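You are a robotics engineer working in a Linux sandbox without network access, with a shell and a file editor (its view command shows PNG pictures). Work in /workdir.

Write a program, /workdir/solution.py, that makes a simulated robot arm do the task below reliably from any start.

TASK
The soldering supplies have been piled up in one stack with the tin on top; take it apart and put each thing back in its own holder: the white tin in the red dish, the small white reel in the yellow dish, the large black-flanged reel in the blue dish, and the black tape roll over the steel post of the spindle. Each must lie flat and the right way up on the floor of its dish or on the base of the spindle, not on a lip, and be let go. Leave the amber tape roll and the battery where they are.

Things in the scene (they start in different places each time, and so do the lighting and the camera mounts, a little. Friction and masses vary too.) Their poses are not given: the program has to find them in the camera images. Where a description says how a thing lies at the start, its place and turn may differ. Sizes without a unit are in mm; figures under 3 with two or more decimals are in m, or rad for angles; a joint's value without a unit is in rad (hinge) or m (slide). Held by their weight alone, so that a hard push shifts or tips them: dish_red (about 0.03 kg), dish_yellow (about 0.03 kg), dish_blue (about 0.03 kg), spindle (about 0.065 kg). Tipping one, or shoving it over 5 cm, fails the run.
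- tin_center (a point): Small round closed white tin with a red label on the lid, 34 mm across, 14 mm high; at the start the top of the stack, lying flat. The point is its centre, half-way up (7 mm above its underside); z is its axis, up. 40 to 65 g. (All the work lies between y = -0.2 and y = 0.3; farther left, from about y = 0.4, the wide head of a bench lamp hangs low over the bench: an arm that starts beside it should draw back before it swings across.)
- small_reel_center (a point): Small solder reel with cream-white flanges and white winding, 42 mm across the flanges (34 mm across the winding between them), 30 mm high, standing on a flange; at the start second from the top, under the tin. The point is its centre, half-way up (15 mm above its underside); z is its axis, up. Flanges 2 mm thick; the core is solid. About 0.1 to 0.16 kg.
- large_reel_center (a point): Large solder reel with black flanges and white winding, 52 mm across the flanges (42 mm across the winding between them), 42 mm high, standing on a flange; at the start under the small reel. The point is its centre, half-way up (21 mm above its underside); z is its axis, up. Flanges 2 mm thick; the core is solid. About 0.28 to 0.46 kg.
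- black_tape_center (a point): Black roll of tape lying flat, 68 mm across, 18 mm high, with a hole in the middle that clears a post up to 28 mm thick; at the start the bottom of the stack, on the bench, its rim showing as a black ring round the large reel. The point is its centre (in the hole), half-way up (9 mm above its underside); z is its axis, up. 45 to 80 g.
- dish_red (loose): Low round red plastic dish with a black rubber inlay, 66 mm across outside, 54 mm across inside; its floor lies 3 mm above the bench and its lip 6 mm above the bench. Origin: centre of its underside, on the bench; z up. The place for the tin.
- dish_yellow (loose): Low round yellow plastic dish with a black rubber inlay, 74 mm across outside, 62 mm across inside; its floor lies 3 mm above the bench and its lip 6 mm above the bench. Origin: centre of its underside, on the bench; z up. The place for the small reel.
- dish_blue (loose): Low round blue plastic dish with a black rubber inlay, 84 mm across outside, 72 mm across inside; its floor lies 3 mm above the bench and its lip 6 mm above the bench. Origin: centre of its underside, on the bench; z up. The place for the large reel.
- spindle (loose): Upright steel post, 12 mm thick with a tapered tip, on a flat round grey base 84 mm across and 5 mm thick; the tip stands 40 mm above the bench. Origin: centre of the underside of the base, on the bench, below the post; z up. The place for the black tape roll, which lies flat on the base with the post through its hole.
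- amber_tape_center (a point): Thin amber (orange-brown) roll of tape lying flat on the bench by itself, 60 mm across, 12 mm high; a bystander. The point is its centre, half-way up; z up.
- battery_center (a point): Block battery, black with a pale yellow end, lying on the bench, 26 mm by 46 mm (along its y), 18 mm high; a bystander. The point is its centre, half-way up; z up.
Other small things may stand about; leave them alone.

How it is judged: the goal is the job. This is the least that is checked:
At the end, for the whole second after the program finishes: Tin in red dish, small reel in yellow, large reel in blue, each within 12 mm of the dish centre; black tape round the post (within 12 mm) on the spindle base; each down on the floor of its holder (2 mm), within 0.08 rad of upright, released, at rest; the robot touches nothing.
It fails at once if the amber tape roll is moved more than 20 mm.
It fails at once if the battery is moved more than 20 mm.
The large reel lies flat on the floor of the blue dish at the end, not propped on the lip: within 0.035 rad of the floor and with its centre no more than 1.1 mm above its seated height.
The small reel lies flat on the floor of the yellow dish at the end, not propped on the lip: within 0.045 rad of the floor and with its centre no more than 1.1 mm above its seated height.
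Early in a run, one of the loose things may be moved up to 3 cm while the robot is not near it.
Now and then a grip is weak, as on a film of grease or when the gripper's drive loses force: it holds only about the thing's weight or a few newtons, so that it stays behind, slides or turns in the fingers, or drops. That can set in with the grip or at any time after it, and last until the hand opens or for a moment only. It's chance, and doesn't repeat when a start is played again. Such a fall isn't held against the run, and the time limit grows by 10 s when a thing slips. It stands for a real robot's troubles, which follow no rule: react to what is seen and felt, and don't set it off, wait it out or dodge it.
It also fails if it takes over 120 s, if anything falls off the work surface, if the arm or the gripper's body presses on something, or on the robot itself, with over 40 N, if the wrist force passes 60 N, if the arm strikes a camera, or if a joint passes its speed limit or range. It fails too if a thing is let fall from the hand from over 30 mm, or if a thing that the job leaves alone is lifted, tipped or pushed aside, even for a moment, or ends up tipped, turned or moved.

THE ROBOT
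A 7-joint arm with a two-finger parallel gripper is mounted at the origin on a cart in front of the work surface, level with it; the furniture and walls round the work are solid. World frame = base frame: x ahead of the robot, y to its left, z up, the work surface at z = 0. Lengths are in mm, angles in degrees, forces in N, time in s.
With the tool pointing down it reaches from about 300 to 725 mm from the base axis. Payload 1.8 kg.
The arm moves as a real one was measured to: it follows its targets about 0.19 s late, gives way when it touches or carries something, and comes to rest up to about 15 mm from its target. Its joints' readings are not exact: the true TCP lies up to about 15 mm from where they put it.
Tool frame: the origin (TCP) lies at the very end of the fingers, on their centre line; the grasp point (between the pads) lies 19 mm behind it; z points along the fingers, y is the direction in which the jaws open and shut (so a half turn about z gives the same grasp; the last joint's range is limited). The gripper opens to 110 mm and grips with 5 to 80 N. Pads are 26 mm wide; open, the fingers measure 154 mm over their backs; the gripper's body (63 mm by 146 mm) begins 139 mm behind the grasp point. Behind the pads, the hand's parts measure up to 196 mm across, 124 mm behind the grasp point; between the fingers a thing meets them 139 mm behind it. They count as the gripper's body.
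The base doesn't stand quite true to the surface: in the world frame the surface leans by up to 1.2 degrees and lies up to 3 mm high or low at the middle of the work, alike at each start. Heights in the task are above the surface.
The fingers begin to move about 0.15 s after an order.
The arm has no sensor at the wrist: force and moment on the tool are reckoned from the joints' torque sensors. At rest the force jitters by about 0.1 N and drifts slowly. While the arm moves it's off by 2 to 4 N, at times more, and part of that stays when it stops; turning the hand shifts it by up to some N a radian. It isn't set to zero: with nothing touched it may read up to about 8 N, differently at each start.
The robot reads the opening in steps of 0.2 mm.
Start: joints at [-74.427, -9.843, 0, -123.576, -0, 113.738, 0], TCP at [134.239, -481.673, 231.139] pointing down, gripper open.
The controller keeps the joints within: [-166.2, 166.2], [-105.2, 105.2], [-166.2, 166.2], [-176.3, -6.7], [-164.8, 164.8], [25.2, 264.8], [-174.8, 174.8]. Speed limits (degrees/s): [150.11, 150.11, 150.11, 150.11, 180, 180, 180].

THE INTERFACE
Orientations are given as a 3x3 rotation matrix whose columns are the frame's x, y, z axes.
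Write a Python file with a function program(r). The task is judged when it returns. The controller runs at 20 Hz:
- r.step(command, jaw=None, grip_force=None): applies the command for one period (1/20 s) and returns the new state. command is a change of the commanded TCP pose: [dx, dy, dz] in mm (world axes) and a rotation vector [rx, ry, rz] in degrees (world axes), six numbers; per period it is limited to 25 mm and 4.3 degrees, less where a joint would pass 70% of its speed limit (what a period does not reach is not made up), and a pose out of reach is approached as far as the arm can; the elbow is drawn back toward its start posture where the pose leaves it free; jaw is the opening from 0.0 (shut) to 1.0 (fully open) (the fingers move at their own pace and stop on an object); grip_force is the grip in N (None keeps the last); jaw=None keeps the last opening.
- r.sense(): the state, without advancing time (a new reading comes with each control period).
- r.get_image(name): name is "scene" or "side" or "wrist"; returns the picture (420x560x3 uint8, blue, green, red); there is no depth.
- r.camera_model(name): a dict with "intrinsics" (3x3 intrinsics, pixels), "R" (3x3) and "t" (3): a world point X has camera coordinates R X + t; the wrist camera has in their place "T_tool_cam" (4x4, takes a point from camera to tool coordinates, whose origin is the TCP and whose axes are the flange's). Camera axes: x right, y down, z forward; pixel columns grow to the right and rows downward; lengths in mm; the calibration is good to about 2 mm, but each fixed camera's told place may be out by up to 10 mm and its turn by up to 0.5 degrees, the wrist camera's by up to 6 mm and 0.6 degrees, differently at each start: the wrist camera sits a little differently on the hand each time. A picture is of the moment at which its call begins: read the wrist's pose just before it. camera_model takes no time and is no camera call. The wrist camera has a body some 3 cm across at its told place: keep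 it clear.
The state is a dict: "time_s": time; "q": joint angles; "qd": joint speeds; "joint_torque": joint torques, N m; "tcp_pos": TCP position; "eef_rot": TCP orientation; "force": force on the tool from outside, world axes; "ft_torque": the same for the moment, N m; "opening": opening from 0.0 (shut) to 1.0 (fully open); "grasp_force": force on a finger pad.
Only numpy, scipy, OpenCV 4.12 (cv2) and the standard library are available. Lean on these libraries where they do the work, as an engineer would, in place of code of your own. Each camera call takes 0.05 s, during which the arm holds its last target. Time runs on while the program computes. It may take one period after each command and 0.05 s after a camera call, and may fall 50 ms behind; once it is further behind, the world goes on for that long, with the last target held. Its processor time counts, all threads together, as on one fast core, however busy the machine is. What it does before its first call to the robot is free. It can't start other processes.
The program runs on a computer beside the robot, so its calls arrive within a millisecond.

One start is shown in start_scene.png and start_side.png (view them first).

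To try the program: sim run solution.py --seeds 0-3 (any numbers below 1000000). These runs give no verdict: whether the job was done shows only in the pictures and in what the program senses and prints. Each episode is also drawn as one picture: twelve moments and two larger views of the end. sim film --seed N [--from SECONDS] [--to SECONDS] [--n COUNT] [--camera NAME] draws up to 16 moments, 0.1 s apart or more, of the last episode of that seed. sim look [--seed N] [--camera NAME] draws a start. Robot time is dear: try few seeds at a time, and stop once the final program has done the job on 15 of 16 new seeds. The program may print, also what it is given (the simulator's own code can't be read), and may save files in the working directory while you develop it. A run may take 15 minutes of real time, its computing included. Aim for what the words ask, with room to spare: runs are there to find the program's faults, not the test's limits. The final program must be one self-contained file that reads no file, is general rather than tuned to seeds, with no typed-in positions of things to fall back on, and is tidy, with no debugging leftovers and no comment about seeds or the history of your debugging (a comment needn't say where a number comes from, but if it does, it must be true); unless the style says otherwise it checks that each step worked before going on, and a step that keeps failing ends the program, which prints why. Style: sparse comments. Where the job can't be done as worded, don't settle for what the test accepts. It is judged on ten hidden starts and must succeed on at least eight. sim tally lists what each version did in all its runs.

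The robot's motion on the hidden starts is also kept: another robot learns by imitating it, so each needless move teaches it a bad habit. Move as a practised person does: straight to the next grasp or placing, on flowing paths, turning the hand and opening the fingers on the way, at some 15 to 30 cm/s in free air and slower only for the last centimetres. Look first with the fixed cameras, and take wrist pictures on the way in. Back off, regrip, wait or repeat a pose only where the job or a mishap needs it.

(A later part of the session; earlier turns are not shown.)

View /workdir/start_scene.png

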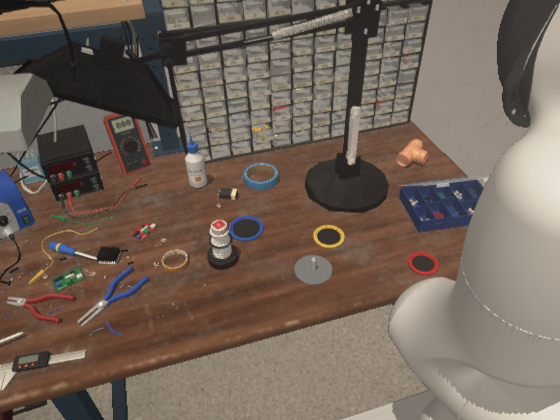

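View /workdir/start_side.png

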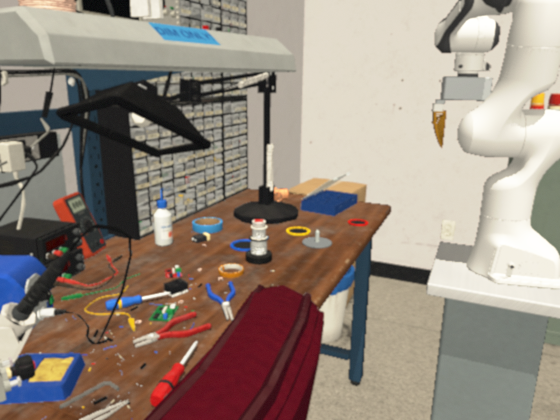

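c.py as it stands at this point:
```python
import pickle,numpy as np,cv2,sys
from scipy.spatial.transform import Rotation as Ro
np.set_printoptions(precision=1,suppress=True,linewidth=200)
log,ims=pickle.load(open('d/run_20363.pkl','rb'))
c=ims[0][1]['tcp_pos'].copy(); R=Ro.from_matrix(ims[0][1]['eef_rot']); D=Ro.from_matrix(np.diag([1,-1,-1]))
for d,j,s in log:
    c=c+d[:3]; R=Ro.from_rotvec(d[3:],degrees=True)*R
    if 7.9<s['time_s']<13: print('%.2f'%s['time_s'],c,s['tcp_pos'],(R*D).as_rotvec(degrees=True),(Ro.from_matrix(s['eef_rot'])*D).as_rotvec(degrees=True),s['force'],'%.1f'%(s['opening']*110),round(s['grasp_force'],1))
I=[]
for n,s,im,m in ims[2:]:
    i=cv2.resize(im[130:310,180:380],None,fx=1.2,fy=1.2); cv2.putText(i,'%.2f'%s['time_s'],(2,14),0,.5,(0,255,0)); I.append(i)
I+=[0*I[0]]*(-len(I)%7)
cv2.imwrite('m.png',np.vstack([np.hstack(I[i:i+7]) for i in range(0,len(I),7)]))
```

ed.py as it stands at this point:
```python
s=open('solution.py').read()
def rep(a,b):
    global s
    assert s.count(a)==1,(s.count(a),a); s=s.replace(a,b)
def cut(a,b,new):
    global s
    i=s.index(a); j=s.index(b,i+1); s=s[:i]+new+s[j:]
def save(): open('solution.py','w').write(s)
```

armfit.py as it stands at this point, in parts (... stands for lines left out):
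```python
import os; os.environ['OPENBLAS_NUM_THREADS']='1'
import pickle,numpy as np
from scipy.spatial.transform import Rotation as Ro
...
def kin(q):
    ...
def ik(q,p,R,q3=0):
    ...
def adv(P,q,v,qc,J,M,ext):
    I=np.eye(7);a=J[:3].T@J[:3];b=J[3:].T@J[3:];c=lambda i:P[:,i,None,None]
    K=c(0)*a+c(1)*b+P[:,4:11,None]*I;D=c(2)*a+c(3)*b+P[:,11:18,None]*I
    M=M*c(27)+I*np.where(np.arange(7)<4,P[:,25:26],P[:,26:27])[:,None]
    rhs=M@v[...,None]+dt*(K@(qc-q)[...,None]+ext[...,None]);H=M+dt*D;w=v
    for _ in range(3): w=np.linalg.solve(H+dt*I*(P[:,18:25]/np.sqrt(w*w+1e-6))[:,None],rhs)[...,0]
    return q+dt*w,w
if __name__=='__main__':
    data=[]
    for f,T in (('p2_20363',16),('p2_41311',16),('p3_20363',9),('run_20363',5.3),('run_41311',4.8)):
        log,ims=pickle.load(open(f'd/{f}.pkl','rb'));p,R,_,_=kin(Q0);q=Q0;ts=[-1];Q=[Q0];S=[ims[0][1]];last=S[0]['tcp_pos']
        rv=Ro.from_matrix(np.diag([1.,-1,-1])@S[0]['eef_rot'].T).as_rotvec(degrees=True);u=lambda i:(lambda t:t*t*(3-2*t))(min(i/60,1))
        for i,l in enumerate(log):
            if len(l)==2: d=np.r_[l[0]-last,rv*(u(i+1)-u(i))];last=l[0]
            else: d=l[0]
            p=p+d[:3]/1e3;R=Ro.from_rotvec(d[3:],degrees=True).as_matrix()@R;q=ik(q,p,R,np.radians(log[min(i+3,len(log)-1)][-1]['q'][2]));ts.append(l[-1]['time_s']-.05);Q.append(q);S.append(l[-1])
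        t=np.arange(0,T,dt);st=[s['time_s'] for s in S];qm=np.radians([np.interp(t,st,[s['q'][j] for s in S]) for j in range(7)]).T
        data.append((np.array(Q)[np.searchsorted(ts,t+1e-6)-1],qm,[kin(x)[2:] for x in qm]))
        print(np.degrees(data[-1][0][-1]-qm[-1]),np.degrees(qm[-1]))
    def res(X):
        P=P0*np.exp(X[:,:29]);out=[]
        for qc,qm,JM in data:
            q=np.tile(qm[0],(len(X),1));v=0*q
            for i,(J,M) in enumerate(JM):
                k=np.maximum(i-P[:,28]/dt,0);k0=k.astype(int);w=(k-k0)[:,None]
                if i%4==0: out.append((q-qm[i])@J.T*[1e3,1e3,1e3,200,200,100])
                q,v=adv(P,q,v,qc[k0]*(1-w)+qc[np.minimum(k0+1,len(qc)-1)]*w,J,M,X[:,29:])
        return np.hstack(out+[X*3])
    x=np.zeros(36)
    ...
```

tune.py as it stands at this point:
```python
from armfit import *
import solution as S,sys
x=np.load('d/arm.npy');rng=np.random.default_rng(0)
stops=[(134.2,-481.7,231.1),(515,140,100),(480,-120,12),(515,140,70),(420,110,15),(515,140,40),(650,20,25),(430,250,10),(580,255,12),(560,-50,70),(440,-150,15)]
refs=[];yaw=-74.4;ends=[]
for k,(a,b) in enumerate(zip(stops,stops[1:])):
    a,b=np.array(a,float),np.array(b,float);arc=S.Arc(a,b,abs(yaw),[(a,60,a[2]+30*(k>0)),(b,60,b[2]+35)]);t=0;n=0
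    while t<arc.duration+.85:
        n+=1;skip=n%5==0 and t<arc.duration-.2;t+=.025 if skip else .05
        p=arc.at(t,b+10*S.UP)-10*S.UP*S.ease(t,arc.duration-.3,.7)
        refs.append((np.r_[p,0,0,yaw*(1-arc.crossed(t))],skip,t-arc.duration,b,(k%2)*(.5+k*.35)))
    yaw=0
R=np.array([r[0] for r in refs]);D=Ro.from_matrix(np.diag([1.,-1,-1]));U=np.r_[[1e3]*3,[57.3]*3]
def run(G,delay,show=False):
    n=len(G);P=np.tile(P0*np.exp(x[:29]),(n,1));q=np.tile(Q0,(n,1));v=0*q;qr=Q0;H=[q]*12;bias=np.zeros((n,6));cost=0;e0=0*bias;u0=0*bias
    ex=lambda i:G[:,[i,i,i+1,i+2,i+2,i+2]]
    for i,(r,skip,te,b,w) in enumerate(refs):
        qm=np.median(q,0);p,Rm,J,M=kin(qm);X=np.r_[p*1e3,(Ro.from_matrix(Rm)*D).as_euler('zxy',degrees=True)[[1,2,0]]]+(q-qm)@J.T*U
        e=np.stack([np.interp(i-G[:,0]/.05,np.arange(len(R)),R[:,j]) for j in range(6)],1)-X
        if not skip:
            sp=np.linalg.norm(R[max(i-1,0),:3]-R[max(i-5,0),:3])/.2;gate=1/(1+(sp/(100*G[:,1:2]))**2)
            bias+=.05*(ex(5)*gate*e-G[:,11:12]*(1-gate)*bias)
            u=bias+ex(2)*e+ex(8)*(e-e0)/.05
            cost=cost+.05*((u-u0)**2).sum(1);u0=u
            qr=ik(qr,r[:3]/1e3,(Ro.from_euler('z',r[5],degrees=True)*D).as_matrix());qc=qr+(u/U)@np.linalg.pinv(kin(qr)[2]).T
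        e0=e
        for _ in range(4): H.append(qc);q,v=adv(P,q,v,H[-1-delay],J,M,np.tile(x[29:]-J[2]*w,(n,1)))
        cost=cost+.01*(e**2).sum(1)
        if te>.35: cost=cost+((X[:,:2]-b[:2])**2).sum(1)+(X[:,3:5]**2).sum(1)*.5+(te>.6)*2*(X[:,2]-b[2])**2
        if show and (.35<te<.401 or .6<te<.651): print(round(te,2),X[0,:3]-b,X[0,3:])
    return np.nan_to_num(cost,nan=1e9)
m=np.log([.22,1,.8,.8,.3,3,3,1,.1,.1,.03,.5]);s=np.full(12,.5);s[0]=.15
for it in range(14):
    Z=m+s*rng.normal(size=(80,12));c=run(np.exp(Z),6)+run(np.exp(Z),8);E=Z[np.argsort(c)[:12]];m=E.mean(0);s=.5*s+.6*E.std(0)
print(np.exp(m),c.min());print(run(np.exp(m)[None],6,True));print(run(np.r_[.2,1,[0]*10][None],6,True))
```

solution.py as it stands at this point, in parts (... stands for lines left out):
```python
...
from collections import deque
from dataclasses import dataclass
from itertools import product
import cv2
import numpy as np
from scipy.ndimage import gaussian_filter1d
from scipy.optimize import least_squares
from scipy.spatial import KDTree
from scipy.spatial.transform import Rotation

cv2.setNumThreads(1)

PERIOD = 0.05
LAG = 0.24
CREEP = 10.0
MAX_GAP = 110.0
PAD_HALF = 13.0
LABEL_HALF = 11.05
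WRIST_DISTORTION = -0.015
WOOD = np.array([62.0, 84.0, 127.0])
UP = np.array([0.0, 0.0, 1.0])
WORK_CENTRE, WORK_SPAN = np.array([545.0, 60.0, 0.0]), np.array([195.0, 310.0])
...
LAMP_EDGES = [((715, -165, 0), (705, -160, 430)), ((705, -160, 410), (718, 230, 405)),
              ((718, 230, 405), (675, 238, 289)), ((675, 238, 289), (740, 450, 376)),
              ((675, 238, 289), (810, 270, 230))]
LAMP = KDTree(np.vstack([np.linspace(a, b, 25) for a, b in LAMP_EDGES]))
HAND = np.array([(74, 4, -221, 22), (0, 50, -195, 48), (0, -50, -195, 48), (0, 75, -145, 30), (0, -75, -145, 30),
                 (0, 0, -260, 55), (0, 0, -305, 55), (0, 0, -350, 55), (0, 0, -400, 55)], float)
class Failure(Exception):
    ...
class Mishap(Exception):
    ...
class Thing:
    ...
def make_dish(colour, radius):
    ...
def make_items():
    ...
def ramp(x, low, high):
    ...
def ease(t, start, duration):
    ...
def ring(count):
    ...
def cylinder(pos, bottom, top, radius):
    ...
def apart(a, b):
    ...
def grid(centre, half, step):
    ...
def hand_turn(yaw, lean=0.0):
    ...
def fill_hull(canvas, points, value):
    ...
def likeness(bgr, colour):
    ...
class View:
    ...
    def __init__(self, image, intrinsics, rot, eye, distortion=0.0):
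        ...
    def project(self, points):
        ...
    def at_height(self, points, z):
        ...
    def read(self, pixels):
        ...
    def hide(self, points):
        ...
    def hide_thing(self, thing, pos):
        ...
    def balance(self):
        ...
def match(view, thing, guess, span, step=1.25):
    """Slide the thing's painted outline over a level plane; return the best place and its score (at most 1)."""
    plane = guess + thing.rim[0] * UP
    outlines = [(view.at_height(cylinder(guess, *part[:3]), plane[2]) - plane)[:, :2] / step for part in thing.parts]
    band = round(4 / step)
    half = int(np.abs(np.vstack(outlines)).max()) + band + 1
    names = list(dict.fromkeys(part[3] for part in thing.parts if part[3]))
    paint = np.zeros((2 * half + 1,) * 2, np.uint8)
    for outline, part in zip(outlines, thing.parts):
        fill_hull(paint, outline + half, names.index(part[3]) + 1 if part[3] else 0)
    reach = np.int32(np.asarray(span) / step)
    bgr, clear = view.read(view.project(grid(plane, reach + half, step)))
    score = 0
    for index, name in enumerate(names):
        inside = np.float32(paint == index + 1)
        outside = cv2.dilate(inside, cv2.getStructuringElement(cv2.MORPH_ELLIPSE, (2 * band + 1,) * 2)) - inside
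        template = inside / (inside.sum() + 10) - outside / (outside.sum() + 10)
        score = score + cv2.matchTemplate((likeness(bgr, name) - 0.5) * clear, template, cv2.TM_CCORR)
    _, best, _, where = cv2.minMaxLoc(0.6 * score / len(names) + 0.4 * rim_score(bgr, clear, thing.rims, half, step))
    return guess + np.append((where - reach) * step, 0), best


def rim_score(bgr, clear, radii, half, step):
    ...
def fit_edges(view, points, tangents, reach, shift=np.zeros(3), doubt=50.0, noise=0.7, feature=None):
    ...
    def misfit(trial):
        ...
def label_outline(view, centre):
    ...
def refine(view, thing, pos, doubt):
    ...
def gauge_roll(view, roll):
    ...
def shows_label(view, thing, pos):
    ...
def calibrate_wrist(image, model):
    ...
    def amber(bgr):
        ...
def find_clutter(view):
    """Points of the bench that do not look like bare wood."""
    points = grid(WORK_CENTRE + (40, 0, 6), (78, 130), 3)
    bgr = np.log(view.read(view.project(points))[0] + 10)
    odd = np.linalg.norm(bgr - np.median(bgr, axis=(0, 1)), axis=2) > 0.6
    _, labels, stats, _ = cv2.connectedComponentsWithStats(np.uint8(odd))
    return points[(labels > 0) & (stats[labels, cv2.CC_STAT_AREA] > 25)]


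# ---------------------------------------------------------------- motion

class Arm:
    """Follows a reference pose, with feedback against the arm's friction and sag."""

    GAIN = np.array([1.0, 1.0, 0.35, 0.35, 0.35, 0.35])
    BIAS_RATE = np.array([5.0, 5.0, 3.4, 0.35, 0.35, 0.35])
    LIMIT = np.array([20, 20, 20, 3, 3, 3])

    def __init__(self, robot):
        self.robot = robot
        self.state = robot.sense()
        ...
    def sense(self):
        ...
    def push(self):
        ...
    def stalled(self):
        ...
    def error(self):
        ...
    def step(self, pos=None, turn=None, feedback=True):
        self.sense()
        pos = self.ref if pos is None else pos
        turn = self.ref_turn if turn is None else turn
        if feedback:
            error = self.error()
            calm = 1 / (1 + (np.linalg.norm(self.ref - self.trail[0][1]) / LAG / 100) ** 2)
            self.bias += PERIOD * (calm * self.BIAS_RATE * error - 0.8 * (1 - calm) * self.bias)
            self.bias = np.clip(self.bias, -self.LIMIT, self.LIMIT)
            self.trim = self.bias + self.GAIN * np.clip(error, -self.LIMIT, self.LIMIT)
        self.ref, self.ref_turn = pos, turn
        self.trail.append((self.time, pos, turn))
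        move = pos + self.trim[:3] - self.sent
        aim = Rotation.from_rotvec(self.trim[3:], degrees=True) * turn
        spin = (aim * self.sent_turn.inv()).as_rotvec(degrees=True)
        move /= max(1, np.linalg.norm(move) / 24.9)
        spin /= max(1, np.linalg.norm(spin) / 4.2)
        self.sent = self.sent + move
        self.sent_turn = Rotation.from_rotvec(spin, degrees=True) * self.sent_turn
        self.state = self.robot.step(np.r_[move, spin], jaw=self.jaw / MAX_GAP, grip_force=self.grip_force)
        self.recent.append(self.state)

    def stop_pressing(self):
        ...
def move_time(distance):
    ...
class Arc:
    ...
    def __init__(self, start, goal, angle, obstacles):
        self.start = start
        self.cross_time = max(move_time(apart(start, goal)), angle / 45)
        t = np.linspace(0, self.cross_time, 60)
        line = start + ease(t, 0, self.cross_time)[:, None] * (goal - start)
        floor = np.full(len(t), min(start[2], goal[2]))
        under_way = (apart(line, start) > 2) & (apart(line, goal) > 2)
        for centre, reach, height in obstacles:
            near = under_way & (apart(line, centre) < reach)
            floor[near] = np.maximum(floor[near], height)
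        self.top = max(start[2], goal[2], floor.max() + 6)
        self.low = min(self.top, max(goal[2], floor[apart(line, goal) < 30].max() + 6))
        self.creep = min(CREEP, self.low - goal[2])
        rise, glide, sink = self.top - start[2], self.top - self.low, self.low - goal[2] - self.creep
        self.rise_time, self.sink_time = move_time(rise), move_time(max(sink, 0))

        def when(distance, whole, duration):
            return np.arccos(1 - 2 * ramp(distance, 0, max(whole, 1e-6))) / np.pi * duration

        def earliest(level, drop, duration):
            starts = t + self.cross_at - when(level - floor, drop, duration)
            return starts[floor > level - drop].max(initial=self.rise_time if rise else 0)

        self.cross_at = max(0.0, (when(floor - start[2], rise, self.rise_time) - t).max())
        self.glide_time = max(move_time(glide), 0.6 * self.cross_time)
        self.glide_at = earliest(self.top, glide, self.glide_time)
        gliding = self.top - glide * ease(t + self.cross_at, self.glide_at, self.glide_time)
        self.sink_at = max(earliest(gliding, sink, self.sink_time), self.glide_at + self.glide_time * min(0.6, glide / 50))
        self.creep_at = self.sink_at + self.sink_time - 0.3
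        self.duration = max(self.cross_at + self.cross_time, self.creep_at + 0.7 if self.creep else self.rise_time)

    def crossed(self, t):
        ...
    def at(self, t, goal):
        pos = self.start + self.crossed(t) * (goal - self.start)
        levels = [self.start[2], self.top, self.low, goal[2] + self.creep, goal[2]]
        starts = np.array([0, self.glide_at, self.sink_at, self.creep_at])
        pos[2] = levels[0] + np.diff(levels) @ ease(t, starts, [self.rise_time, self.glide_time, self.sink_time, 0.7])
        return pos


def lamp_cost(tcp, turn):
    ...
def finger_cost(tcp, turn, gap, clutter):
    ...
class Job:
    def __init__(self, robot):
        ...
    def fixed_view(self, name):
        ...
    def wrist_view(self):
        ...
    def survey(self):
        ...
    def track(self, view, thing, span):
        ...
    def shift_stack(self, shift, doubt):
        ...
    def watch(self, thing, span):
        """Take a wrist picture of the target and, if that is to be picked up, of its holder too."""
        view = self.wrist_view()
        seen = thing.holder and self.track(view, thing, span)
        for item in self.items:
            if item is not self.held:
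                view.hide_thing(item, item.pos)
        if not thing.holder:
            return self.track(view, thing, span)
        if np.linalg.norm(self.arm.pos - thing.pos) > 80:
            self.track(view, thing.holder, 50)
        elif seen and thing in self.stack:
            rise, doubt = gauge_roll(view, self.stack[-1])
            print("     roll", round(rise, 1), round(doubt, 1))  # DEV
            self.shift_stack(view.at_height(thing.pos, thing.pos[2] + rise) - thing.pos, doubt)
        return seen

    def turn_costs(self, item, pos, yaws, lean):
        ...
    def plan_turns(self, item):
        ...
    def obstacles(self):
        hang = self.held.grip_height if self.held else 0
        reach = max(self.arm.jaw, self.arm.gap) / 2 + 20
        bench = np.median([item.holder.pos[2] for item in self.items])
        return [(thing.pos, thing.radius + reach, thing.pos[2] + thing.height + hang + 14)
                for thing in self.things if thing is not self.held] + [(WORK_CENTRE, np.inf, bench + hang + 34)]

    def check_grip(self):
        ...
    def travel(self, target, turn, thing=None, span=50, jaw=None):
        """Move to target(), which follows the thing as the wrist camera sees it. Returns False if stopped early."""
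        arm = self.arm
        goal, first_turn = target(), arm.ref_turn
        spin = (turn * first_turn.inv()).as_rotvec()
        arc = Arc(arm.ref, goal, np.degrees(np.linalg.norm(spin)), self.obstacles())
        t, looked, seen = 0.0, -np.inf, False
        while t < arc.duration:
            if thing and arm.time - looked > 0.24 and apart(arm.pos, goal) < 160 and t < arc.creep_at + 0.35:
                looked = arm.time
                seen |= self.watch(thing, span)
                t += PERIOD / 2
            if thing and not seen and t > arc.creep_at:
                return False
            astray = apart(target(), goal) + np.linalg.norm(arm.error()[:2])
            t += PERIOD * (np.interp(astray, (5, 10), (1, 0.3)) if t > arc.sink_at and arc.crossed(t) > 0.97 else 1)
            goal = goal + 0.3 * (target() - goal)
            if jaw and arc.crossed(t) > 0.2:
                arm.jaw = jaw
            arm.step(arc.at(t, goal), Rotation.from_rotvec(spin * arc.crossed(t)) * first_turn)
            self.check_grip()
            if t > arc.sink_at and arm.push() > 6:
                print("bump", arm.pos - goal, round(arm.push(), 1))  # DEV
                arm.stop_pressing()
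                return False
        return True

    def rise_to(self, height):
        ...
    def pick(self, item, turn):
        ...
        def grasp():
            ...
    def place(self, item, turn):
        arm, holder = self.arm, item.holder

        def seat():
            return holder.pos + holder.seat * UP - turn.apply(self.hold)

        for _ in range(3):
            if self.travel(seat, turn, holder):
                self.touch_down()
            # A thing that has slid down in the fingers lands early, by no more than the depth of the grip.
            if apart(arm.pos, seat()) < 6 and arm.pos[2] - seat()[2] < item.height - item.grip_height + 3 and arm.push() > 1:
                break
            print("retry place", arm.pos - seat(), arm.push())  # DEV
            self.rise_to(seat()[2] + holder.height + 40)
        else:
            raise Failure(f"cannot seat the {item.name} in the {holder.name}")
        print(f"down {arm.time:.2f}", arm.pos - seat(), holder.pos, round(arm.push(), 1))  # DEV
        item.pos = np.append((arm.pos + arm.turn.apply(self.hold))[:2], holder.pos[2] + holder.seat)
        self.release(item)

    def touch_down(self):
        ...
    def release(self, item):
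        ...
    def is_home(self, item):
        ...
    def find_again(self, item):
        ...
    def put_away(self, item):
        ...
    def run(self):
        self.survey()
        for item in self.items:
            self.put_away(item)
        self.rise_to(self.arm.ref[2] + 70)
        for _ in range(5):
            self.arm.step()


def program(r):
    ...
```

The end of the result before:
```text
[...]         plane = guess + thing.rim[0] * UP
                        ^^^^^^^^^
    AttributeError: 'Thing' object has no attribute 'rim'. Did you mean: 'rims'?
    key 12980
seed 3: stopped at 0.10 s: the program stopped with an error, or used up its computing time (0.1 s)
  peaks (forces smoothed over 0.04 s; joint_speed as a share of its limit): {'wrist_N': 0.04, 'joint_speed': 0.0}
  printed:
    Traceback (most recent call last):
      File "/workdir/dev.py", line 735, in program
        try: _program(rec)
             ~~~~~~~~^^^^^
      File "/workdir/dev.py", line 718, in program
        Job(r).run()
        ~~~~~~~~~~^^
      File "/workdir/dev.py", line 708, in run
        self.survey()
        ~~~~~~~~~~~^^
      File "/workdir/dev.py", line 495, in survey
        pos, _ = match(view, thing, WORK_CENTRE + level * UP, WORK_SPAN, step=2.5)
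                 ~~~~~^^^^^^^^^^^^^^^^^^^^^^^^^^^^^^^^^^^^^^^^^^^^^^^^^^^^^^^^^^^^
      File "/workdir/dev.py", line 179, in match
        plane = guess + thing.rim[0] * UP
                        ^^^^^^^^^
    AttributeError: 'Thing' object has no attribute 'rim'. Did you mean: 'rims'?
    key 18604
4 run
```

```bash
cd /workdir; sed -i 's/thing.rim\[0\] \* UP/thing.face * UP/' solution.py; sh go.sh 0
```

```text
seed 0: ran (25.24 s, 0.09 s of it while the program computed)
  peaks (forces smoothed over 0.04 s; joint_speed as a share of its limit): {'wrist_N': 5.42, 'joint_speed': 0.29}
  printed:
    key 20363
    survey tin [500. 140.  90.] 0.67
    survey red dish [ 468.8 -115.     0. ] 0.73
    survey yellow dish [410.   97.5   0. ] 0.67
    survey blue dish [473.8   1.2   0. ] 0.7
    survey spindle [560.  253.8   0. ] 0.88
    plan tin [9.6 0.  0.  0. ]
      2.89 tcp [419.5  10.7 127.7] tin [516. 142.  90.] 0.66 [515.6 137.8  97.5] 1.0 4.7
      2.89 tcp [419.5  10.7 127.7] red dish [ 482.8 -121.     0. ] 0.84 [ 482.  -117.1   12.1] 0.99 1.2
      3.14 tcp [446.3  53.1 126.1] tin [515.6 137.8  97.5] 0.65 [515.3 138.5  97.2] 1.0 3.4
      3.14 tcp [446.3  53.1 126.1] red dish [ 482.  -115.1   12.1] 0.78 [ 482.3 -115.4   12.5] 1.0 1.0
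      3.39 tcp [481.4  91.  127.2] tin [515.3 138.5  97.2] 0.65 [515.  139.2  96.6] 1.0 2.9
         roll 0.0 2.9
      3.64 tcp [502.5 122.1 122.4] tin [515.  141.2  96.6] 0.52 [515.1 139.8  97.4] 0.81 1.4
         roll 0.0 1.4
      3.89 tcp [512.  134.1 120.2] tin [517.1 139.8  97.4] 0.55 [515.  140.2  97.2] 1.0 1.0
         roll 0.0 1.0
    grip 4.69 0 [-0.7 -1.   1.2] [515.  140.2  97.2] 30.6 20
      5.59 tcp [501.8  27.3  97.2] red dish [ 482.3 -113.4   12.5] 0.73 [ 482.9 -114.3   12. ] 1.0 0.9
      5.84 tcp [490.4 -42.3  63. ] red dish [ 482.9 -114.3   12. ] 0.58 [ 483.2 -115.5   11.8] 0.83 0.8
      6.09 tcp [484.1 -91.3  45.4] red dish [ 481.2 -115.5   11.8] 0.39 [ 483.2 -116.4   11.9] 0.49 1.1
    down 6.74 [-0.4  2.8 -1.3] [ 483.2 -116.4   11.9] 8.7
      6.99 tcp [ 484.3 -115.5   18.1] tin [ 484.1 -114.9   14.9] 0.76 [ 483.4 -114.8   13.8] 1.0 0.8
      6.99 tcp [ 484.3 -115.5   18.1] red dish [ 483.2 -116.4   11.9] 0.43 [ 483.2 -116.6   11.8] 0.31 1.5
    home tin [0.2 1.8 2.1]
    plan small reel [ 1.5 15.  15.   0. ]
      7.94 tcp [500.3 -14.1 118.2] small reel [516.2 136.4  67.2] 0.75 [516.4 136.4  66.9] 0.86 1.3
      7.94 tcp [500.3 -14.1 118.2] yellow dish [434.  111.5   0. ] 0.46 [433.  112.8  -3.7] 0.63 2.1
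      8.19 tcp [500.2  49.  119.7] small reel [516.4 137.6  66.9] 0.72 [515.8 137.9  66.4] 0.83 1.4
      8.19 tcp [500.2  49.  119.7] yellow dish [433.  110.8  -3.7] 0.31 [432.8 112.5  -3.6] 0.21 2.3
      8.44 tcp [512.3 108.7 118.6] small reel [515.8 139.2  66.4] 0.56 [514.9 139.1  66.4] 0.59 1.6
         roll 0.0 1.6
      8.69 tcp [512.6 140.4 109.8] small reel [514.9 140.3  66.4] 0.62 [514.7 139.4  66. ] 0.7 1.7
         roll 0.0 1.7
    grip 10.19 11 [-2.9  5.3 -0.2] [514.7 139.4  66. ] 34.3 31
      10.19 tcp [517.6 134.2  74.2] yellow dish [429.  112.8  -3.7] 0.41 [429.9 111.7  -2. ] 0.32 2.2
      10.44 tcp [515.1 138.2  74.4] yellow dish [431.9 111.7  -2. ] 0.39 [432.  112.5   0.9] 0.5 2.1
      10.69 tcp [513.6 142.4  84.2] yellow dish [434.  112.5   0.9] 0.38 [433.  112.5   2.3] 0.44 2.1
      10.94 tcp [483.6 120.4  92. ] yellow dish [393.   62.5   2.3] 0.08
      11.19 tcp [435.5 114.7  77.4] yellow dish [433.  112.5   2.3] 0.49 [434.5 112.1   4. ] 0.52 1.6
      11.44 tcp [428.3 109.   47. ] yellow dish [432.5 112.1   4. ] 0.47 [434.3 112.9   5.2] 0.55 1.3
    down 12.34 [ 1.6 -0.4  0.7] [434.3 112.9   5.2] 5.4
      12.64 tcp [437.5 114.9  17.3] small reel [435.8 113.8   8.2] 0.61 [436.2 113.2   8.5] 0.67 1.5
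      12.64 tcp [437.5 114.9  17.3] yellow dish [433.  112.9   5.2] 0.42 [433.  112.9   5.2] 0.0 1.6
    home small reel [1.9 0.3 3.3]
    plan large reel [ 1.1 15.  15.   0. ]
      12.69 tcp [437.4 115.2  17.3] large reel [515.  138.9  24. ] 0.48 [514.7 139.9  23.5] 0.48 1.3
      12.69 tcp [437.4 115.2  17.3] blue dish [487.8  -0.8   0. ] 0.83 [487.9   4.3   9.8] 1.0 0.4
      12.89 tcp [437.4 115.2  17.3] large reel [514.7 138.6  23.5] 0.47 [514.2 139.7  22.5] 0.63 1.0
      12.89 tcp [437.4 115.2  17.3] blue dish [487.9   4.3   9.8] 0.76 [487.9   4.3   9.8] 1.0 0.4
      13.14 tcp [439.7 112.1  24.4] large reel [514.2 139.7  22.5] 0.45 [514.4 139.8  22.1] 0.71 0.9
         roll 0.0 0.9
      13.39 tcp [442.2 114.4  63.6] large reel [514.4 139.8  22.1] 0.39 [514.5 139.1  22.6] 0.66 1.1
      13.39 tcp [442.2 114.4  63.6] blue dish [487.9   4.3   9.8] 0.76 [488.3   3.5  10. ] 0.99 0.5
      13.64 tcp [466.1 122.3  96.5] large reel [514.5 139.1  22.6] 0.41 [514.8 138.5  22.1] 0.64 1.3
      13.64 tcp [466.1 122.3  96.5] blue dish [488.3   3.5  10. ] 0.58 [488.5   3.5  10.6] 0.83 0.7
      13.89 tcp [501.2 134.7  94.1] large reel [514.8 138.5  22.1] 0.53 [514.3 138.6  21.6] 0.63 1.4
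         roll 0.0 1.4
      14.14 tcp [515.2 139.5  65.5] large reel [514.3 138.6  21.6] 0.58 [514.9 139.1  22.4] 0.71 1.3
         roll 0.0 1.3
    grip 14.94 0 [-1.1  0.4 -0.7] [514.9 139.1  22.4] 42.7 45
      14.94 tcp [515.9 138.7  37.1] blue dish [486.5   5.5  10.6] 0.35 [488.5   5.2  11.2] 0.44 1.0
      15.19 tcp [516.  138.8  37.2] blue dish [486.5   5.2  11.2] 0.34 [488.7   5.7  11.7] 0.44 1.2
      15.44 tcp [517.3 137.7  41. ] blue dish [486.7   5.7  11.7] 0.34 [489.    5.8  12.2] 0.43 1.3
      15.69 tcp [515.  108.8  56.3] blue dish [487.    5.8  12.2] 0.3 [489.4   4.9  12.7] 0.4 1.4
      15.94 tcp [498.5  46.6  58.8] blue dish [487.4   2.9  12.7] 0.28 [489.7   2.8  12.6] 0.34 1.6
      16.19 tcp [488.4  13.8  56.8] blue dish [487.7   0.8  12.6] 0.36 [489.3   1.1  11.6] 0.39 1.6
    down 17.49 [ 0.6 -0.2 -5.4] [489.3   1.1  11.6] 8.1
      17.79 tcp [492.9   2.7  24.1] large reel [492.3   2.   14.6] 0.52 [493.    2.2  14.1] 0.42 1.4
      17.79 tcp [492.9   2.7  24.1] blue dish [488.1   1.1  11.6] 0.32 [488.1   1.1  11.6] 0.0 1.9
    home large reel [3.7 1.  2.5]
    plan black tape [ 9.1  0.  15.   0. ]
      17.84 tcp [493.1   3.1  24. ] black tape [517.5 137.7   4.4] 0.88 [517.5 138.2   4.3] 0.86 0.9
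      17.84 tcp [493.1   3.1  24. ] spindle [578.  255.8   0. ] 0.17
      18.04 tcp [493.3   3.4  23.7] black tape [517.5 138.2   4.3] 0.87 [517.5 138.2   4.3] 0.87 0.9
      18.04 tcp [493.3   3.4  23.7] spindle [578.  253.8   0. ] 0.17
      18.29 tcp [494.9  -0.4  30.8] black tape [517.5 138.2   4.3] 0.87 [517.7 138.1   4.3] 0.88 0.9
      18.29 tcp [494.9  -0.4  30.8] spindle [580.  255.8   0. ] 0.19
      18.54 tcp [495.    5.9  64.8] black tape [517.7 136.9   4.3] 0.87 [517.8 137.4   4.1] 0.88 1.0
      18.54 tcp [495.    5.9  64.8] spindle [582.  253.8   0. ] 0.53 [581.6 250.7   6.9] 0.52 1.2
      18.79 tcp [497.6  32.6  82.5] black tape [517.8 137.4   4.1] 0.86 [517.8 137.7   4. ] 0.83 1.1
      18.79 tcp [497.6  32.6  82.5] spindle [581.6 250.7   6.9] 0.91 [581.9 250.3   8.4] 0.98 0.5
      19.04 tcp [501.   91.7  75.3] black tape [517.8 137.7   4. ] 0.83 [517.2 138.3   4.1] 0.73 1.2
      19.04 tcp [501.   91.7  75.3] spindle [581.9 250.3   8.4] 0.9 [581.3 251.9   7.3] 1.0 0.4
      19.29 tcp [512.4 129.2  57.4] black tape [517.2 138.3   4.1] 0.85 [516.9 138.7   4.5] 0.67 1.3
         roll 0.0 1.3
    grip 20.14 0 [-1.3  1.  -0.7] [516.9 138.7   4.5] 64.2 25
      20.14 tcp [518.2 137.7  10.3] spindle [579.3 253.9   7.3] 0.89 [579.8 253.9   6. ] 1.0 0.3
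      20.39 tcp [517.5 140.7  10.3] spindle [579.8 253.9   6. ] 0.92 [579.8 253.9   5.8] 1.0 0.3
      20.64 tcp [522.3 139.6  22.3] spindle [579.8 253.9   5.8] 0.92 [580.  254.1   5.8] 1.0 0.3
      20.89 tcp [527.9 153.   63.7] spindle [580.  254.1   5.8] 0.93 [580.3 254.    5. ] 1.0 0.4
      21.14 tcp [542.1 198.4  85.5] spindle [580.3 254.    5. ] 0.85 [580.  254.5   3.9] 0.86 0.5
      21.39 tcp [569.8 237.5  76.9] spindle [580.  254.5   3.9] 0.49 [579.3 254.9   3.9] 0.54 0.8
      21.64 tcp [581.  255.5  54.2] spindle [579.3 254.9   3.9] 0.33 [579.  255.2   4.6] 0.41 1.1
    down 22.74 [ 3.2 -2.3 -1.5] [579.  255.2   4.6] 2.5
      22.99 tcp [582.5 254.8  13.3] black tape [583.4 254.2   9.6] 0.73 [582.5 253.8   9.4] 0.52 1.2
      22.99 tcp [582.5 254.8  13.3] spindle [579.  255.2   4.6] 0.37 [578.3 255.9   4.6] 0.13 1.5
    home black tape [ 3.5 -1.4  4.8]
seed 0 drawn, picture: /workdir/pics/film_19_0.png
1 run
```

```bash
cd /workdir; cp d/run_20363.pkl d/osc.pkl; python3 - <<'E'
s=open('armfit.py').read()
s=s.replace("for f,T in (('p2_20363',16),('p2_41311',16),('p3_20363',9),('run_20363',5.3),('run_41311',4.8)):","for f,T0,T in (('p2_20363',0,16),('p2_41311',0,16),('osc',0,4.5),('osc',7.1,10.05),('osc',7.1,10.05),('osc',12.7,14.7),('osc',17.9,19.9),('run_41311',0,4.8))[:-1]:").replace("np.arange(0,T,dt)","np.arange(T0,T,dt)").replace("x=np.zeros(36)","x=np.load('d/arm.npy')")
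open('armfit.py','w').write(s)
E
python3 armfit.py | tail -3; sed -i 's/7.9<s\[.time_s.\]<13/8.4<s["time_s"]<10.6/' c.py; python3 c.py; python3 tune.py | head -22
```

```text
[1.08 0.95 0.92 0.42 0.37 0.35]
[119.48   7.02   6.82   1.17  74.7   30.84 129.64  12.3  111.3   35.91   9.73  10.18   6.4   17.23   4.06  11.68   4.49   1.16   0.49   0.57   0.65   0.4    3.53   0.92   0.32   0.14   0.13   0.52
   0.09] [-0.    0.32  0.32 -0.17 -0.27  0.14 -0.03]
8.44 [518.2 139.3 113.2] [512.3 108.7 118.6] [ 0.2  0.3 14.6] [-0.1 -1.  13.8] [-5.4 -1.5 -5.5] 62.0 0.0
8.54 [516.4 136.4 105.6] [515.  128.3 117.1] [ 0.1  0.3 14.7] [ 0.2 -1.  14.7] [-4.1  0.2 -5.6] 62.0 0.0
8.59 [516.  135.1 100.5] [515.1 135.2 115.5] [-0.   0.3 14.8] [ 0.3 -0.9 15. ] [-4.2  0.3 -5.6] 62.0 0.0
8.64 [516.3 133.9  95. ] [514.3 139.1 113.1] [-0.   0.3 14.8] [ 0.4 -0.6 15.3] [-4.4  0.  -4.8] 62.0 0.0
8.69 [517.7 133.6  89.2] [512.6 140.4 109.8] [-0.1  0.2 14.8] [ 0.4 -0.3 15.4] [-5.4 -0.3 -5.3] 62.0 0.0
8.79 [521.4 136.3  82.4] [511.1 139.1 102.1] [-0.1 -0.1 14.8] [ 0.5  0.4 15.2] [-4.7 -0.3 -5. ] 62.0 0.0
8.84 [522.  137.9  79.2] [511.5 137.9  98. ] [-0.1 -0.2 14.9] [ 0.6  0.5 15.1] [-5.2 -0.2 -5. ] 62.0 0.0
8.89 [522.1 139.5  76.9] [512.7 137.   93.9] [-0.2 -0.2 14.9] [ 0.7  0.6 14.9] [-5.3 -0.2 -5. ] 62.0 0.0
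8.94 [521.2 141.   74.7] [514.3 136.6  89.7] [-0.2 -0.2 15. ] [ 0.7  0.5 14.9] [-5.5 -1.1 -4.8] 62.0 0.0
8.99 [519.7 141.9  73.3] [515.5 137.   85.6] [-0.2 -0.2 15. ] [ 0.8  0.5 14.9] [-5.2 -1.8 -4.6] 62.0 0.0
9.04 [518.3 142.2  72.3] [516.  138.   81.7] [-0.3 -0.2 15. ] [ 0.8  0.5 15. ] [-5.7 -2.3 -5.4] 62.0 0.0
9.09 [517.3 141.6  71.8] [516.1 139.5  78.3] [-0.3 -0.2 14.9] [ 0.8  0.5 15.1] [-5.9 -2.3 -5.5] 62.0 0.0
9.14 [516.9 140.1  72.1] [515.7 141.3  75.6] [-0.3 -0.3 14.9] [ 0.8  0.6 15.2] [-5.5 -2.1 -5.7] 62.0 0.0
9.19 [517.  137.9  72.6] [515.2 143.   73.6] [-0.3 -0.3 14.9] [ 0.9  0.7 15.3] [-5.3 -2.2 -5.2] 62.0 0.0
9.24 [517.3 135.4  73.3] [514.7 144.1  72.4] [-0.4 -0.3 14.8] [ 0.8  0.7 15.3] [-5.5 -1.6 -5.1] 62.0 0.0
9.29 [517.8 133.2  74. ] [514.3 144.3  71.9] [-0.4 -0.4 14.8] [ 0.8  0.7 15.3] [-5.7 -1.6 -4.5] 62.0 0.0
9.34 [518.3 131.8  74.4] [514.4 143.6  71.7] [-0.4 -0.4 14.8] [ 0.8  0.7 15.3] [-5.4 -1.  -4.6] 62.0 0.0
9.39 [518.3 131.4  74.7] [514.9 142.2  71.7] [-0.4 -0.4 14.8] [ 0.8  0.7 15.1] [-5.5 -0.2 -5.3] 62.0 0.0
9.44 [517.7 132.1  75. ] [515.5 140.2  71.7] [-0.4 -0.4 14.9] [ 0.7  0.7 14.9] [-6.2 -0.3 -5.5] 62.0 0.0
9.49 [516.8 133.9  75.4] [516.2 138.1  71.6] [-0.4 -0.4 14.9] [ 0.7  0.7 14.7] [-5.3 -0.8 -6.2] 62.0 0.0
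9.54 [515.8 136.4  75.8] [516.6 136.4  71.6] [-0.4 -0.4 15. ] [ 0.7  0.7 14.6] [-5.2 -1.1 -6.3] 62.0 0.0
9.59 [514.9 138.9  76.2] [516.9 135.4  71.6] [-0.4 -0.4 15.1] [ 0.7  0.7 14.5] [-5.5 -1.2 -6.1] 62.0 0.0
9.64 [514.1 140.8  76.6] [516.8 135.6  71.5] [-0.4 -0.4 15.1] [ 0.6  0.7 14.5] [-5.4 -1.7 -6. ] 62.0 0.0
9.69 [513.6 141.6  77. ] [516.5 136.8  71.5] [-0.4 -0.4 15.1] [ 0.6  0.7 14.6] [-5.2 -2.6 -6. ] 62.0 0.0
9.74 [513.5 141.1  77.5] [515.9 138.8  71.5] [-0.4 -0.5 15.1] [ 0.6  0.7 14.8] [-5.  -2.9 -6.2] 62.0 0.0
9.79 [513.7 139.2  77.9] [515.3 141.2  71.6] [-0.4 -0.5 15. ] [ 0.6  0.6 15.1] [-5.2 -3.1 -6.3] 62.0 0.0
9.84 [514.1 136.4  78.3] [514.8 143.3  71.8] [-0.4 -0.5 14.9] [ 0.6  0.6 15.3] [-4.6 -2.7 -5.7] 62.0 0.0
9.89 [514.6 133.3  78.6] [514.6 144.7  72.1] [-0.4 -0.5 14.8] [ 0.6  0.6 15.5] [-5.1 -2.7 -5.5] 62.0 0.0
9.94 [514.9 130.6  78.8] [514.7 145.   72.5] [-0.4 -0.5 14.8] [ 0.6  0.6 15.5] [-5.  -2.5 -5.4] 62.0 0.0
9.99 [514.7 129.   78.9] [515.2 143.9  72.9] [-0.4 -0.5 14.8] [ 0.5  0.5 15.4] [-5.6 -2.2 -5.5] 62.0 0.0
10.04 [514.1 128.9  78.9] [516.  141.8  73.4] [-0.4 -0.5 14.8] [ 0.5  0.4 15.2] [-6.  -1.1 -5.7] 62.0 0.0
10.09 [512.9 130.4  78.8] [516.8 139.   73.8] [-0.4 -0.4 14.9] [ 0.5  0.4 14.9] [-5.4 -0.3 -5.2] 52.8 0.0
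10.14 [511.6 133.3  78.7] [517.4 136.4  74.1] [-0.4 -0.4 15. ] [ 0.4  0.4 14.6] [-3.  -4.6 -3.5] 36.3 14.1
10.19 [511.6 133.3  78.7] [517.6 134.2  74.2] [-0.4 -0.4 15. ] [ 0.3  0.4 14.5] [-4.2 -0.9 -6.4] 34.3 31.0
10.29 [510.7 140.6  81. ] [516.8 133.5  74. ] [-0.4 -0.4 15.1] [ 0.3  0.4 14.5] [-3.9 -1.1 -6.3] 34.3 31.1
10.34 [510.5 141.8  84.5] [516.1 134.3  74. ] [-0.4 -0.5 15.1] [ 0.3  0.4 14.6] [-4.  -2.2 -5.8] 34.3 31.1
10.39 [510.4 142.2  89. ] [515.6 135.8  74.1] [-0.4 -0.5 15.1] [ 0.3  0.4 14.7] [-4.3 -2.2 -7.3] 34.3 31.1
10.44 [508.5 140.7  93.4] [515.1 138.2  74.4] [-0.4 -0.5 15. ] [ 0.3  0.4 15. ] [-4.1 -1.9 -7.6] 34.3 31.1
10.54 [502.5 133.1  98.6] [515.  143.2  76.9] [-0.4 -0.4 14.8] [ 0.3  0.1 15.5] [-5.1 -1.2 -8.4] 34.3 31.1
10.59 [495.7 128.  100.5] [515.4 144.8  79.1] [-0.4 -0.4 14.8] [ 0.3 -0.1 15.7] [-4.4 -0.1 -8.2] 34.3 31.1
[0.25 1.86 0.72 0.35 0.92 3.94 2.74 0.46 0.01 0.04 0.04 0.41] 805.8212355995428
0.35 [ 0.86 -0.13  5.58] [-0.07  0.27 -0.35]
0.4 [ 0.35 -0.21  4.18] [-0.08  0.3  -0.34]
0.6 [-0.04 -0.1   0.82] [-0.06  0.23 -0.3 ]
0.65 [-0.01 -0.05  0.55] [-0.06  0.22 -0.3 ]
0.38 [0.66 0.38 4.58] [ 0.04  0.25 -0.21]
0.63 [0.78 0.02 0.51] [ 0.05  0.27 -0.18]
0.38 [ 1.09 -0.25  5.11] [-0.06  0.19  0.5 ]
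0.63 [-0.07 -0.24  0.37] [-0.06  0.17  0.47]
0.38 [0.09 0.16 4.39] [-0.09  0.24 -0.15]
0.63 [ 0.36 -0.04  0.56] [-0.1   0.27 -0.17]
0.39 [-0.05 -0.01  4.16] [-0.06  0.14  0.34]
0.64 [-0.02  0.22  0.37] [-0.04  0.07  0.34]
0.39 [0.58 0.79 4.49] [-0.03  0.44 -0.43]
0.64 [0.78 0.21 0.22] [-0.03  0.47 -0.4 ]
0.38 [-1.48 -1.36  4.33] [-0.04  0.04  0.42]
0.63 [-0.6  -0.51  0.3 ] [-0.04  0.03  0.38]
0.37 [0.39 0.59 4.74] [-0.22  0.43 -0.44]
0.62 [0.59 0.33 0.07] [-0.23  0.46 -0.42]
0.37 [0.37 0.47 5.53] [-0.06  0.   -0.19]
0.62 [0.27 0.2  0.57] [-0.05  0.07 -0.16]
0.39 [-0.5   0.57  4.33] [ 0.13  0.45 -0.04]
```

```bash
cd /workdir; python3 - <<'E'
from ed import *
rep('''    GAIN = np.array([1.0, 1.0, 0.35, 0.35, 0.35, 0.35])
    BIAS_RATE = np.array([5.0, 5.0, 3.4, 0.35, 0.35, 0.35])''','''    # Outward, sideways, up, then the turns; the arm is least damped sideways.
    GAIN = np.array([0.7, 0.25, 0.35, 0.4, 0.4, 0.3])
    BIAS_RATE = np.array([4.0, 2.8, 2.5, 0.4, 0.4, 0.4])''')
rep("            error = self.error()\n","            radial = Rotation.from_euler(\"z\", np.arctan2(pos[1], pos[0])).as_matrix()\n            error = (self.error().reshape(2, 3) @ radial).ravel()\n")
rep("            self.trim = self.bias + self.GAIN * np.clip(error, -self.LIMIT, self.LIMIT)","            trim = self.bias + self.GAIN * np.clip(error, -self.LIMIT, self.LIMIT)\n            self.trim = (trim.reshape(2, 3) @ radial.T).ravel()")
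rep("LAG = 0.24","LAG = 0.25")
rep("/ LAG / 100)","/ LAG / 130)")
rep('''        for item in self.items:
            if item is not self.held:
                view.hide_thing(item, item.pos)
''','''        for item in self.items[:-1]:
            if item is not self.held:
                view.hide_thing(item, item.pos)
''')
rep('''        if np.linalg.norm(self.arm.pos - thing.pos) > 80:
            self.track(view, thing.holder, 50)
        elif seen and thing in self.stack:''','''        self.track(view, thing.holder, 50)
        if seen and thing in self.stack and np.linalg.norm(self.arm.pos - thing.pos) < 80:''')
rep("thing.height + hang + 14)","thing.height + thing.doubt + hang + 13)")
rep("self.glide_time = max(move_time(glide), 0.6 * self.cross_time)","self.glide_time = max(move_time(glide), 0.6 * self.cross_time, self.cross_time - 0.7)")
rep("arm.time - looked > 0.24 and apart(arm.pos, goal) < 160 and t < arc.creep_at + 0.35","arm.time - looked > 0.29 and apart(arm.pos, goal) < 160 and 0.5 < t < arc.creep_at + 0.4")
rep("self.travel(seat, turn, holder)","self.travel(lambda: seat() + 3 * UP, turn, holder)")
rep("        while t < arc.duration:","        while t < arc.duration - 0.1:")
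rep("        pos = self.start + self.crossed(t) * (goal - self.start)\n        levels = [self.start[2], self.top, self.low, goal[2] + self.creep, goal[2]]","        pos = self.start + self.crossed(t) * (goal - self.start)\n        levels = [self.start[2], self.top, self.low + goal[2] - self.goal[2], goal[2] + self.creep, goal[2]]")
rep("        self.start = start\n","        self.start, self.goal = start, goal\n")
save()
E
cat > go.sh <<'E'
cat solution.py wrap.txt $2 > dev.py; sim run dev.py --seeds $1 > out.txt; grep -v -E ' tcp | roll |survey|drawn' out.txt
E
sh go.sh 1-4; grep -E 'roll|survey|\] tin' out.txt | cut -c1-130
```

```text
seed 1: ran (17.04 s, 0.09 s of it while the program computed)
  peaks (forces smoothed over 0.04 s; joint_speed as a share of its limit): {'wrist_N': 5.93, 'joint_speed': 0.36}
  printed:
    key 41311
    plan tin [  7.8 -15.  -15.    0. ]
    grip 4.24 0 [-0.5 -0.8  2. ] [524.1  29.2  97.8] 30.6 20
    down 6.34 [2.3 0.3 3. ] [ 531.4 -156.9    7.1] 8.5
    home tin [ 2.  -0.5  5.3]
    plan small reel [65.8  0.   0.   8. ]
    grip 8.89 0 [-0.4 -1.5  1.1] [526.1  30.4  67.5] 34.3 30
    down 10.89 [ 1.7 -1.3  3.5] [672.2  64.9   2.8] 7.5
    home small reel [ 2.  -1.3  3.5]
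    plan large reel [0.3 0.  0.  0. ]
    grip 13.69 2 [-0.6  0.7 -2. ] [525.   30.1  25.2] 43.0 45
    retry place [25.4 18.8 30.8] 0.12375039015383127
    retry place [ 2.4  5.1 36.3] -0.032242103438701264
    retry place [ 3.2  3.8 37.9] 0.8468479759703404
    Stopped: cannot seat the large reel in the blue dish
seed 2: ran (24.53 s, 0.08 s of it while the program computed)
  peaks (forces smoothed over 0.04 s; joint_speed as a share of its limit): {'wrist_N': 5.55, 'joint_speed': 0.35}
  printed:
    key 12980
    plan tin [8. 0. 0. 0.]
    grip 4.33 0 [-0.7  0.3  2.1] [546.8  51.3  94.8] 30.6 20
    down 6.38 [0.9 0.2 3.9] [439.9  40.2   0.9] 7.1
    home tin [ 1.4 -0.2  6.7]
    plan small reel [2.2 0.  0.  0. ]
    grip 9.03 5 [-0.6  0.   1.8] [547.3  52.3  66.7] 34.1 30
    down 11.78 [-0.3  0.  -7.5] [ 444.8 -176.4   17.9] 5.2
    home small reel [ 2.3 -0.8  3.5]
    plan large reel [ 2.7 15.  15.   0. ]
    grip 14.73 0 [-0.5 -0.9 -0.5] [548.6  50.7  24.5] 43.0 45
    down 16.93 [ 1.6 -1.3  4.4] [578.  290.1  -0.5] 2.5
    home large reel [ 0.8 -1.9  3.9]
    plan black tape [62.9 15.  15.   0. ]
    grip 19.78 2 [-2.  -0.9 -1.6] [549.4  49.2   6.4] 64.2 26
    down 22.13 [ 1.1  0.1 -0.3] [608.5 140.2   5.6] 7.8
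    home black tape [2.5 0.3 5.1]
seed 3: ran (27.25 s, 0.1 s of it while the program computed)
  peaks (forces smoothed over 0.04 s; joint_speed as a share of its limit): {'wrist_N': 5.22, 'joint_speed': 0.35}
  printed:
    key 18604
    plan tin [124.8   0.    0.    8. ]
    grip 5.15 1 [ 1.2 -1.9  1.1] [413.7 280.8  96.8] 30.6 21
    down 7.40 [ 3.9 -3.2  1.9] [632.3 184.6   4.8] 7.4
    home tin [ 4.9 -2.9  3.8]
    plan small reel [ 3.6 15.  15.   0. ]
    grip 10.25 0 [-0.3 -0.9 -1.3] [415.  279.   65.7] 33.6 54
    down 12.60 [-0.1 -0.6 -0.4] [452.3  56.4   7.8] 4.4
    home small reel [ 0.4 -1.7  2.9]
    plan large reel [ 5.4 15.  15.   0. ]
    grip 15.35 0 [ 0.3 -1.1  0.1] [413.  279.7  22.7] 43.0 45
    down 18.65 [ 1.1 -0.5 -2.5] [ 448.6 -100.5   12.2] 6.0
    home large reel [ 1.7 -0.4  2.5]
    plan black tape [9. 0. 0. 0.]
    grip 22.10 0 [-1.1 -0.6  0.2] [414.2 279.9   3.7] 64.2 25
    down 24.85 [ 0.7  1.2 -2.5] [529.7 164.4   7.4] 3.4
    home black tape [1.8 1.1 4.8]
seed 4: ran (13.43 s, 0.08 s of it while the program computed)
  peaks (forces smoothed over 0.04 s; joint_speed as a share of its limit): {'wrist_N': 5.02, 'joint_speed': 0.43}
  printed:
    key 30113
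    plan tin [12.4 30.  30.   0. ]
    grip 4.93 0 [-1.2  1.9  1.8] [626.3 125.   96.2] 30.6 20
    down 7.23 [ 1.3 -1.4  0.6] [546.  219.6   0.2] 4.1
    home tin [ 3.5 -3.8  6.7]
    plan small reel [ 3.3 15.  15.   0. ]
    grip 9.78 2 [-0.5 -0.1 -1.5] [627.2 125.3  65.9] 29.4 36
    retry place [27.5 22.1 29.7] -0.2546419347086575
    retry place [ 5.9  6.8 38.3] 0.8890179095440751
    retry place [ 1.3  2.5 38.4] 0.3537768820219007
    Stopped: cannot seat the small reel in the yellow dish
4 run
    survey tin [516.2  38.8  90. ] 0.63
    survey red dish [ 537.5 -127.5    0. ] 0.68
    survey yellow dish [661.2  73.8   0. ] 0.62
    survey blue dish [422.5 -55.    0. ] 0.69
    survey spindle [521.2 212.5   0. ] 0.9
      2.59 tcp [421.6 -80.9 139. ] tin [526.2  30.8  90. ] 0.63 [524.7  26.8  97.6] 1.0 5.0
      2.89 tcp [465.8 -28.7 137.2] tin [524.7  28.8  97.6] 0.59 [524.2  27.6  98.3] 1.0 3.7
      3.19 tcp [504.3   2.1 140.1] tin [526.2  27.6  98.3] 0.45 [524.2  28.7  97.7] 0.81 3.0
         roll -0.4 2.0
      3.49 tcp [519.7  25.9 135.5] tin [524.1  28.8  97.3] 0.58 [524.1  29.2  97.8] 1.0 1.1
         roll 0.0 1.1
      6.59 tcp [ 534.1 -156.9   16.4] tin [ 532.4 -157.8   10.1] 0.76 [ 533.4 -157.4   12.3] 1.0 0.8
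         roll 0.1 1.6
         roll -0.1 1.5
         roll 0.1 1.3
         roll 0.1 1.1
         roll 0.2 0.9
    survey tin [528.8  67.5  90. ] 0.63
    survey red dish [423.8  53.8   0. ] 0.73
    survey yellow dish [ 430.  -157.5    0. ] 0.63
    survey blue dish [545. 275.   0.] 0.6
    survey spindle [585.  156.2   0. ] 0.87
      2.68 tcp [431.8 -58.5 140.4] tin [550.8  51.5  90. ] 0.53 [551.3  53.5  87.3] 1.0 5.2
      2.98 tcp [475.9  -8.4 136. ] tin [549.3  51.5  87.3] 0.58 [548.8  51.7  89. ] 1.0 3.8
      3.28 tcp [523.   23.4 132.3] tin [546.8  51.7  89. ] 0.55 [547.   51.6  90.2] 0.96 3.3
         roll 0.0 3.3
      3.58 tcp [544.8  48.3 126.5] tin [545.   51.6  90.2] 0.5 [546.6  51.3  94.2] 0.94 2.2
         roll 0.7 1.7
      6.63 tcp [442.   40.6  11.2] tin [439.6  40.4   3.9] 0.72 [440.9  39.8   7.7] 0.92 1.3
         roll 0.0 1.5
         roll -0.0 1.3
         roll 0.0 1.2
         roll 0.2 1.1
         roll 0.6 0.5
    survey tin [402.5 283.8  90. ] 0.67
    survey red dish [640.  191.2   0. ] 0.72
    survey yellow dish [445.   62.5   0. ] 0.62
    survey blue dish [445.  -92.5   0. ] 0.74
    survey spindle [517.5 170.    0. ] 0.9
      3.30 tcp [352.2 132.  141.3] tin [414.5 281.8  90. ] 0.62 [414.4 276.7  99.3] 0.94 5.6
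      3.60 tcp [372.3 192.2 136.7] tin [414.4 278.7  99.3] 0.6 [414.  277.9  99.8] 0.96 4.1
      3.90 tcp [397.4 233.7 142.8] tin [416.  279.9  99.8] 0.45 [414.1 279.   99.2] 0.73 3.3
         roll -1.3 2.7
      4.20 tcp [408.9 264.3 141.4] tin [413.9 279.3  97.9] 0.48 [414.1 280.1  97.5] 0.79 1.6
         roll -0.4 1.5
      4.50 tcp [413.8 280.2 127.7] tin [414.  282.2  97.1] 0.61 [413.7 280.8  97. ] 1.0 1.0
         roll -0.2 1.0
      7.65 tcp [635.7 182.4  14.3] tin [637.4 182.6   7.8] 0.76 [637.2 182.3   9. ] 1.0 0.8
         roll -0.1 1.4
         roll -0.3 1.3
         roll -0.3 1.2
         roll -0.1 1.2
         roll -0.2 1.0
         roll -0.3 0.5
         roll -0.3 0.4
    survey tin [612.5 135.   90. ] 0.54
    survey red dish [538.8 208.8   0. ] 0.74
    survey yellow dish [445.  -28.8   0. ] 0.79
    survey blue dish [430.  216.2   0. ] 0.73
    survey spindle [ 498.8 -156.2    0. ] 0.85
      3.13 tcp [510.4  14.  140.6] tin [628.5 125.   90. ] 0.58 [627.5 123.2  95.3] 1.0 4.8
      3.43 tcp [558.4  60.7 136.6] tin [625.5 123.2  95.3] 0.54 [626.8 123.9  95.3] 1.0 3.7
      3.73 tcp [596.4  92.7 137.8] tin [626.8 123.9  95.3] 0.59 [626.6 124.2  96.1] 1.0 3.2
         roll -0.7 2.4
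      4.03 tcp [618.2 116.1 136.3] tin [626.5 124.3  95.4] 0.6 [626.4 124.6  95.9] 0.96 2.1
         roll -0.5 1.9
      4.33 tcp [623.4 124.2 124.1] tin [626.3 124.6  95.5] 0.61 [626.4 125.1  96.5] 0.94 1.3
         roll -0.4 1.2
      7.48 tcp [549.2 218.4   7.9] tin [548.5 215.6   3.2] 0.76 [549.5 215.8   6.9] 1.0 0.9
         roll -0.3 1.5
         roll 0.1 1.3
```

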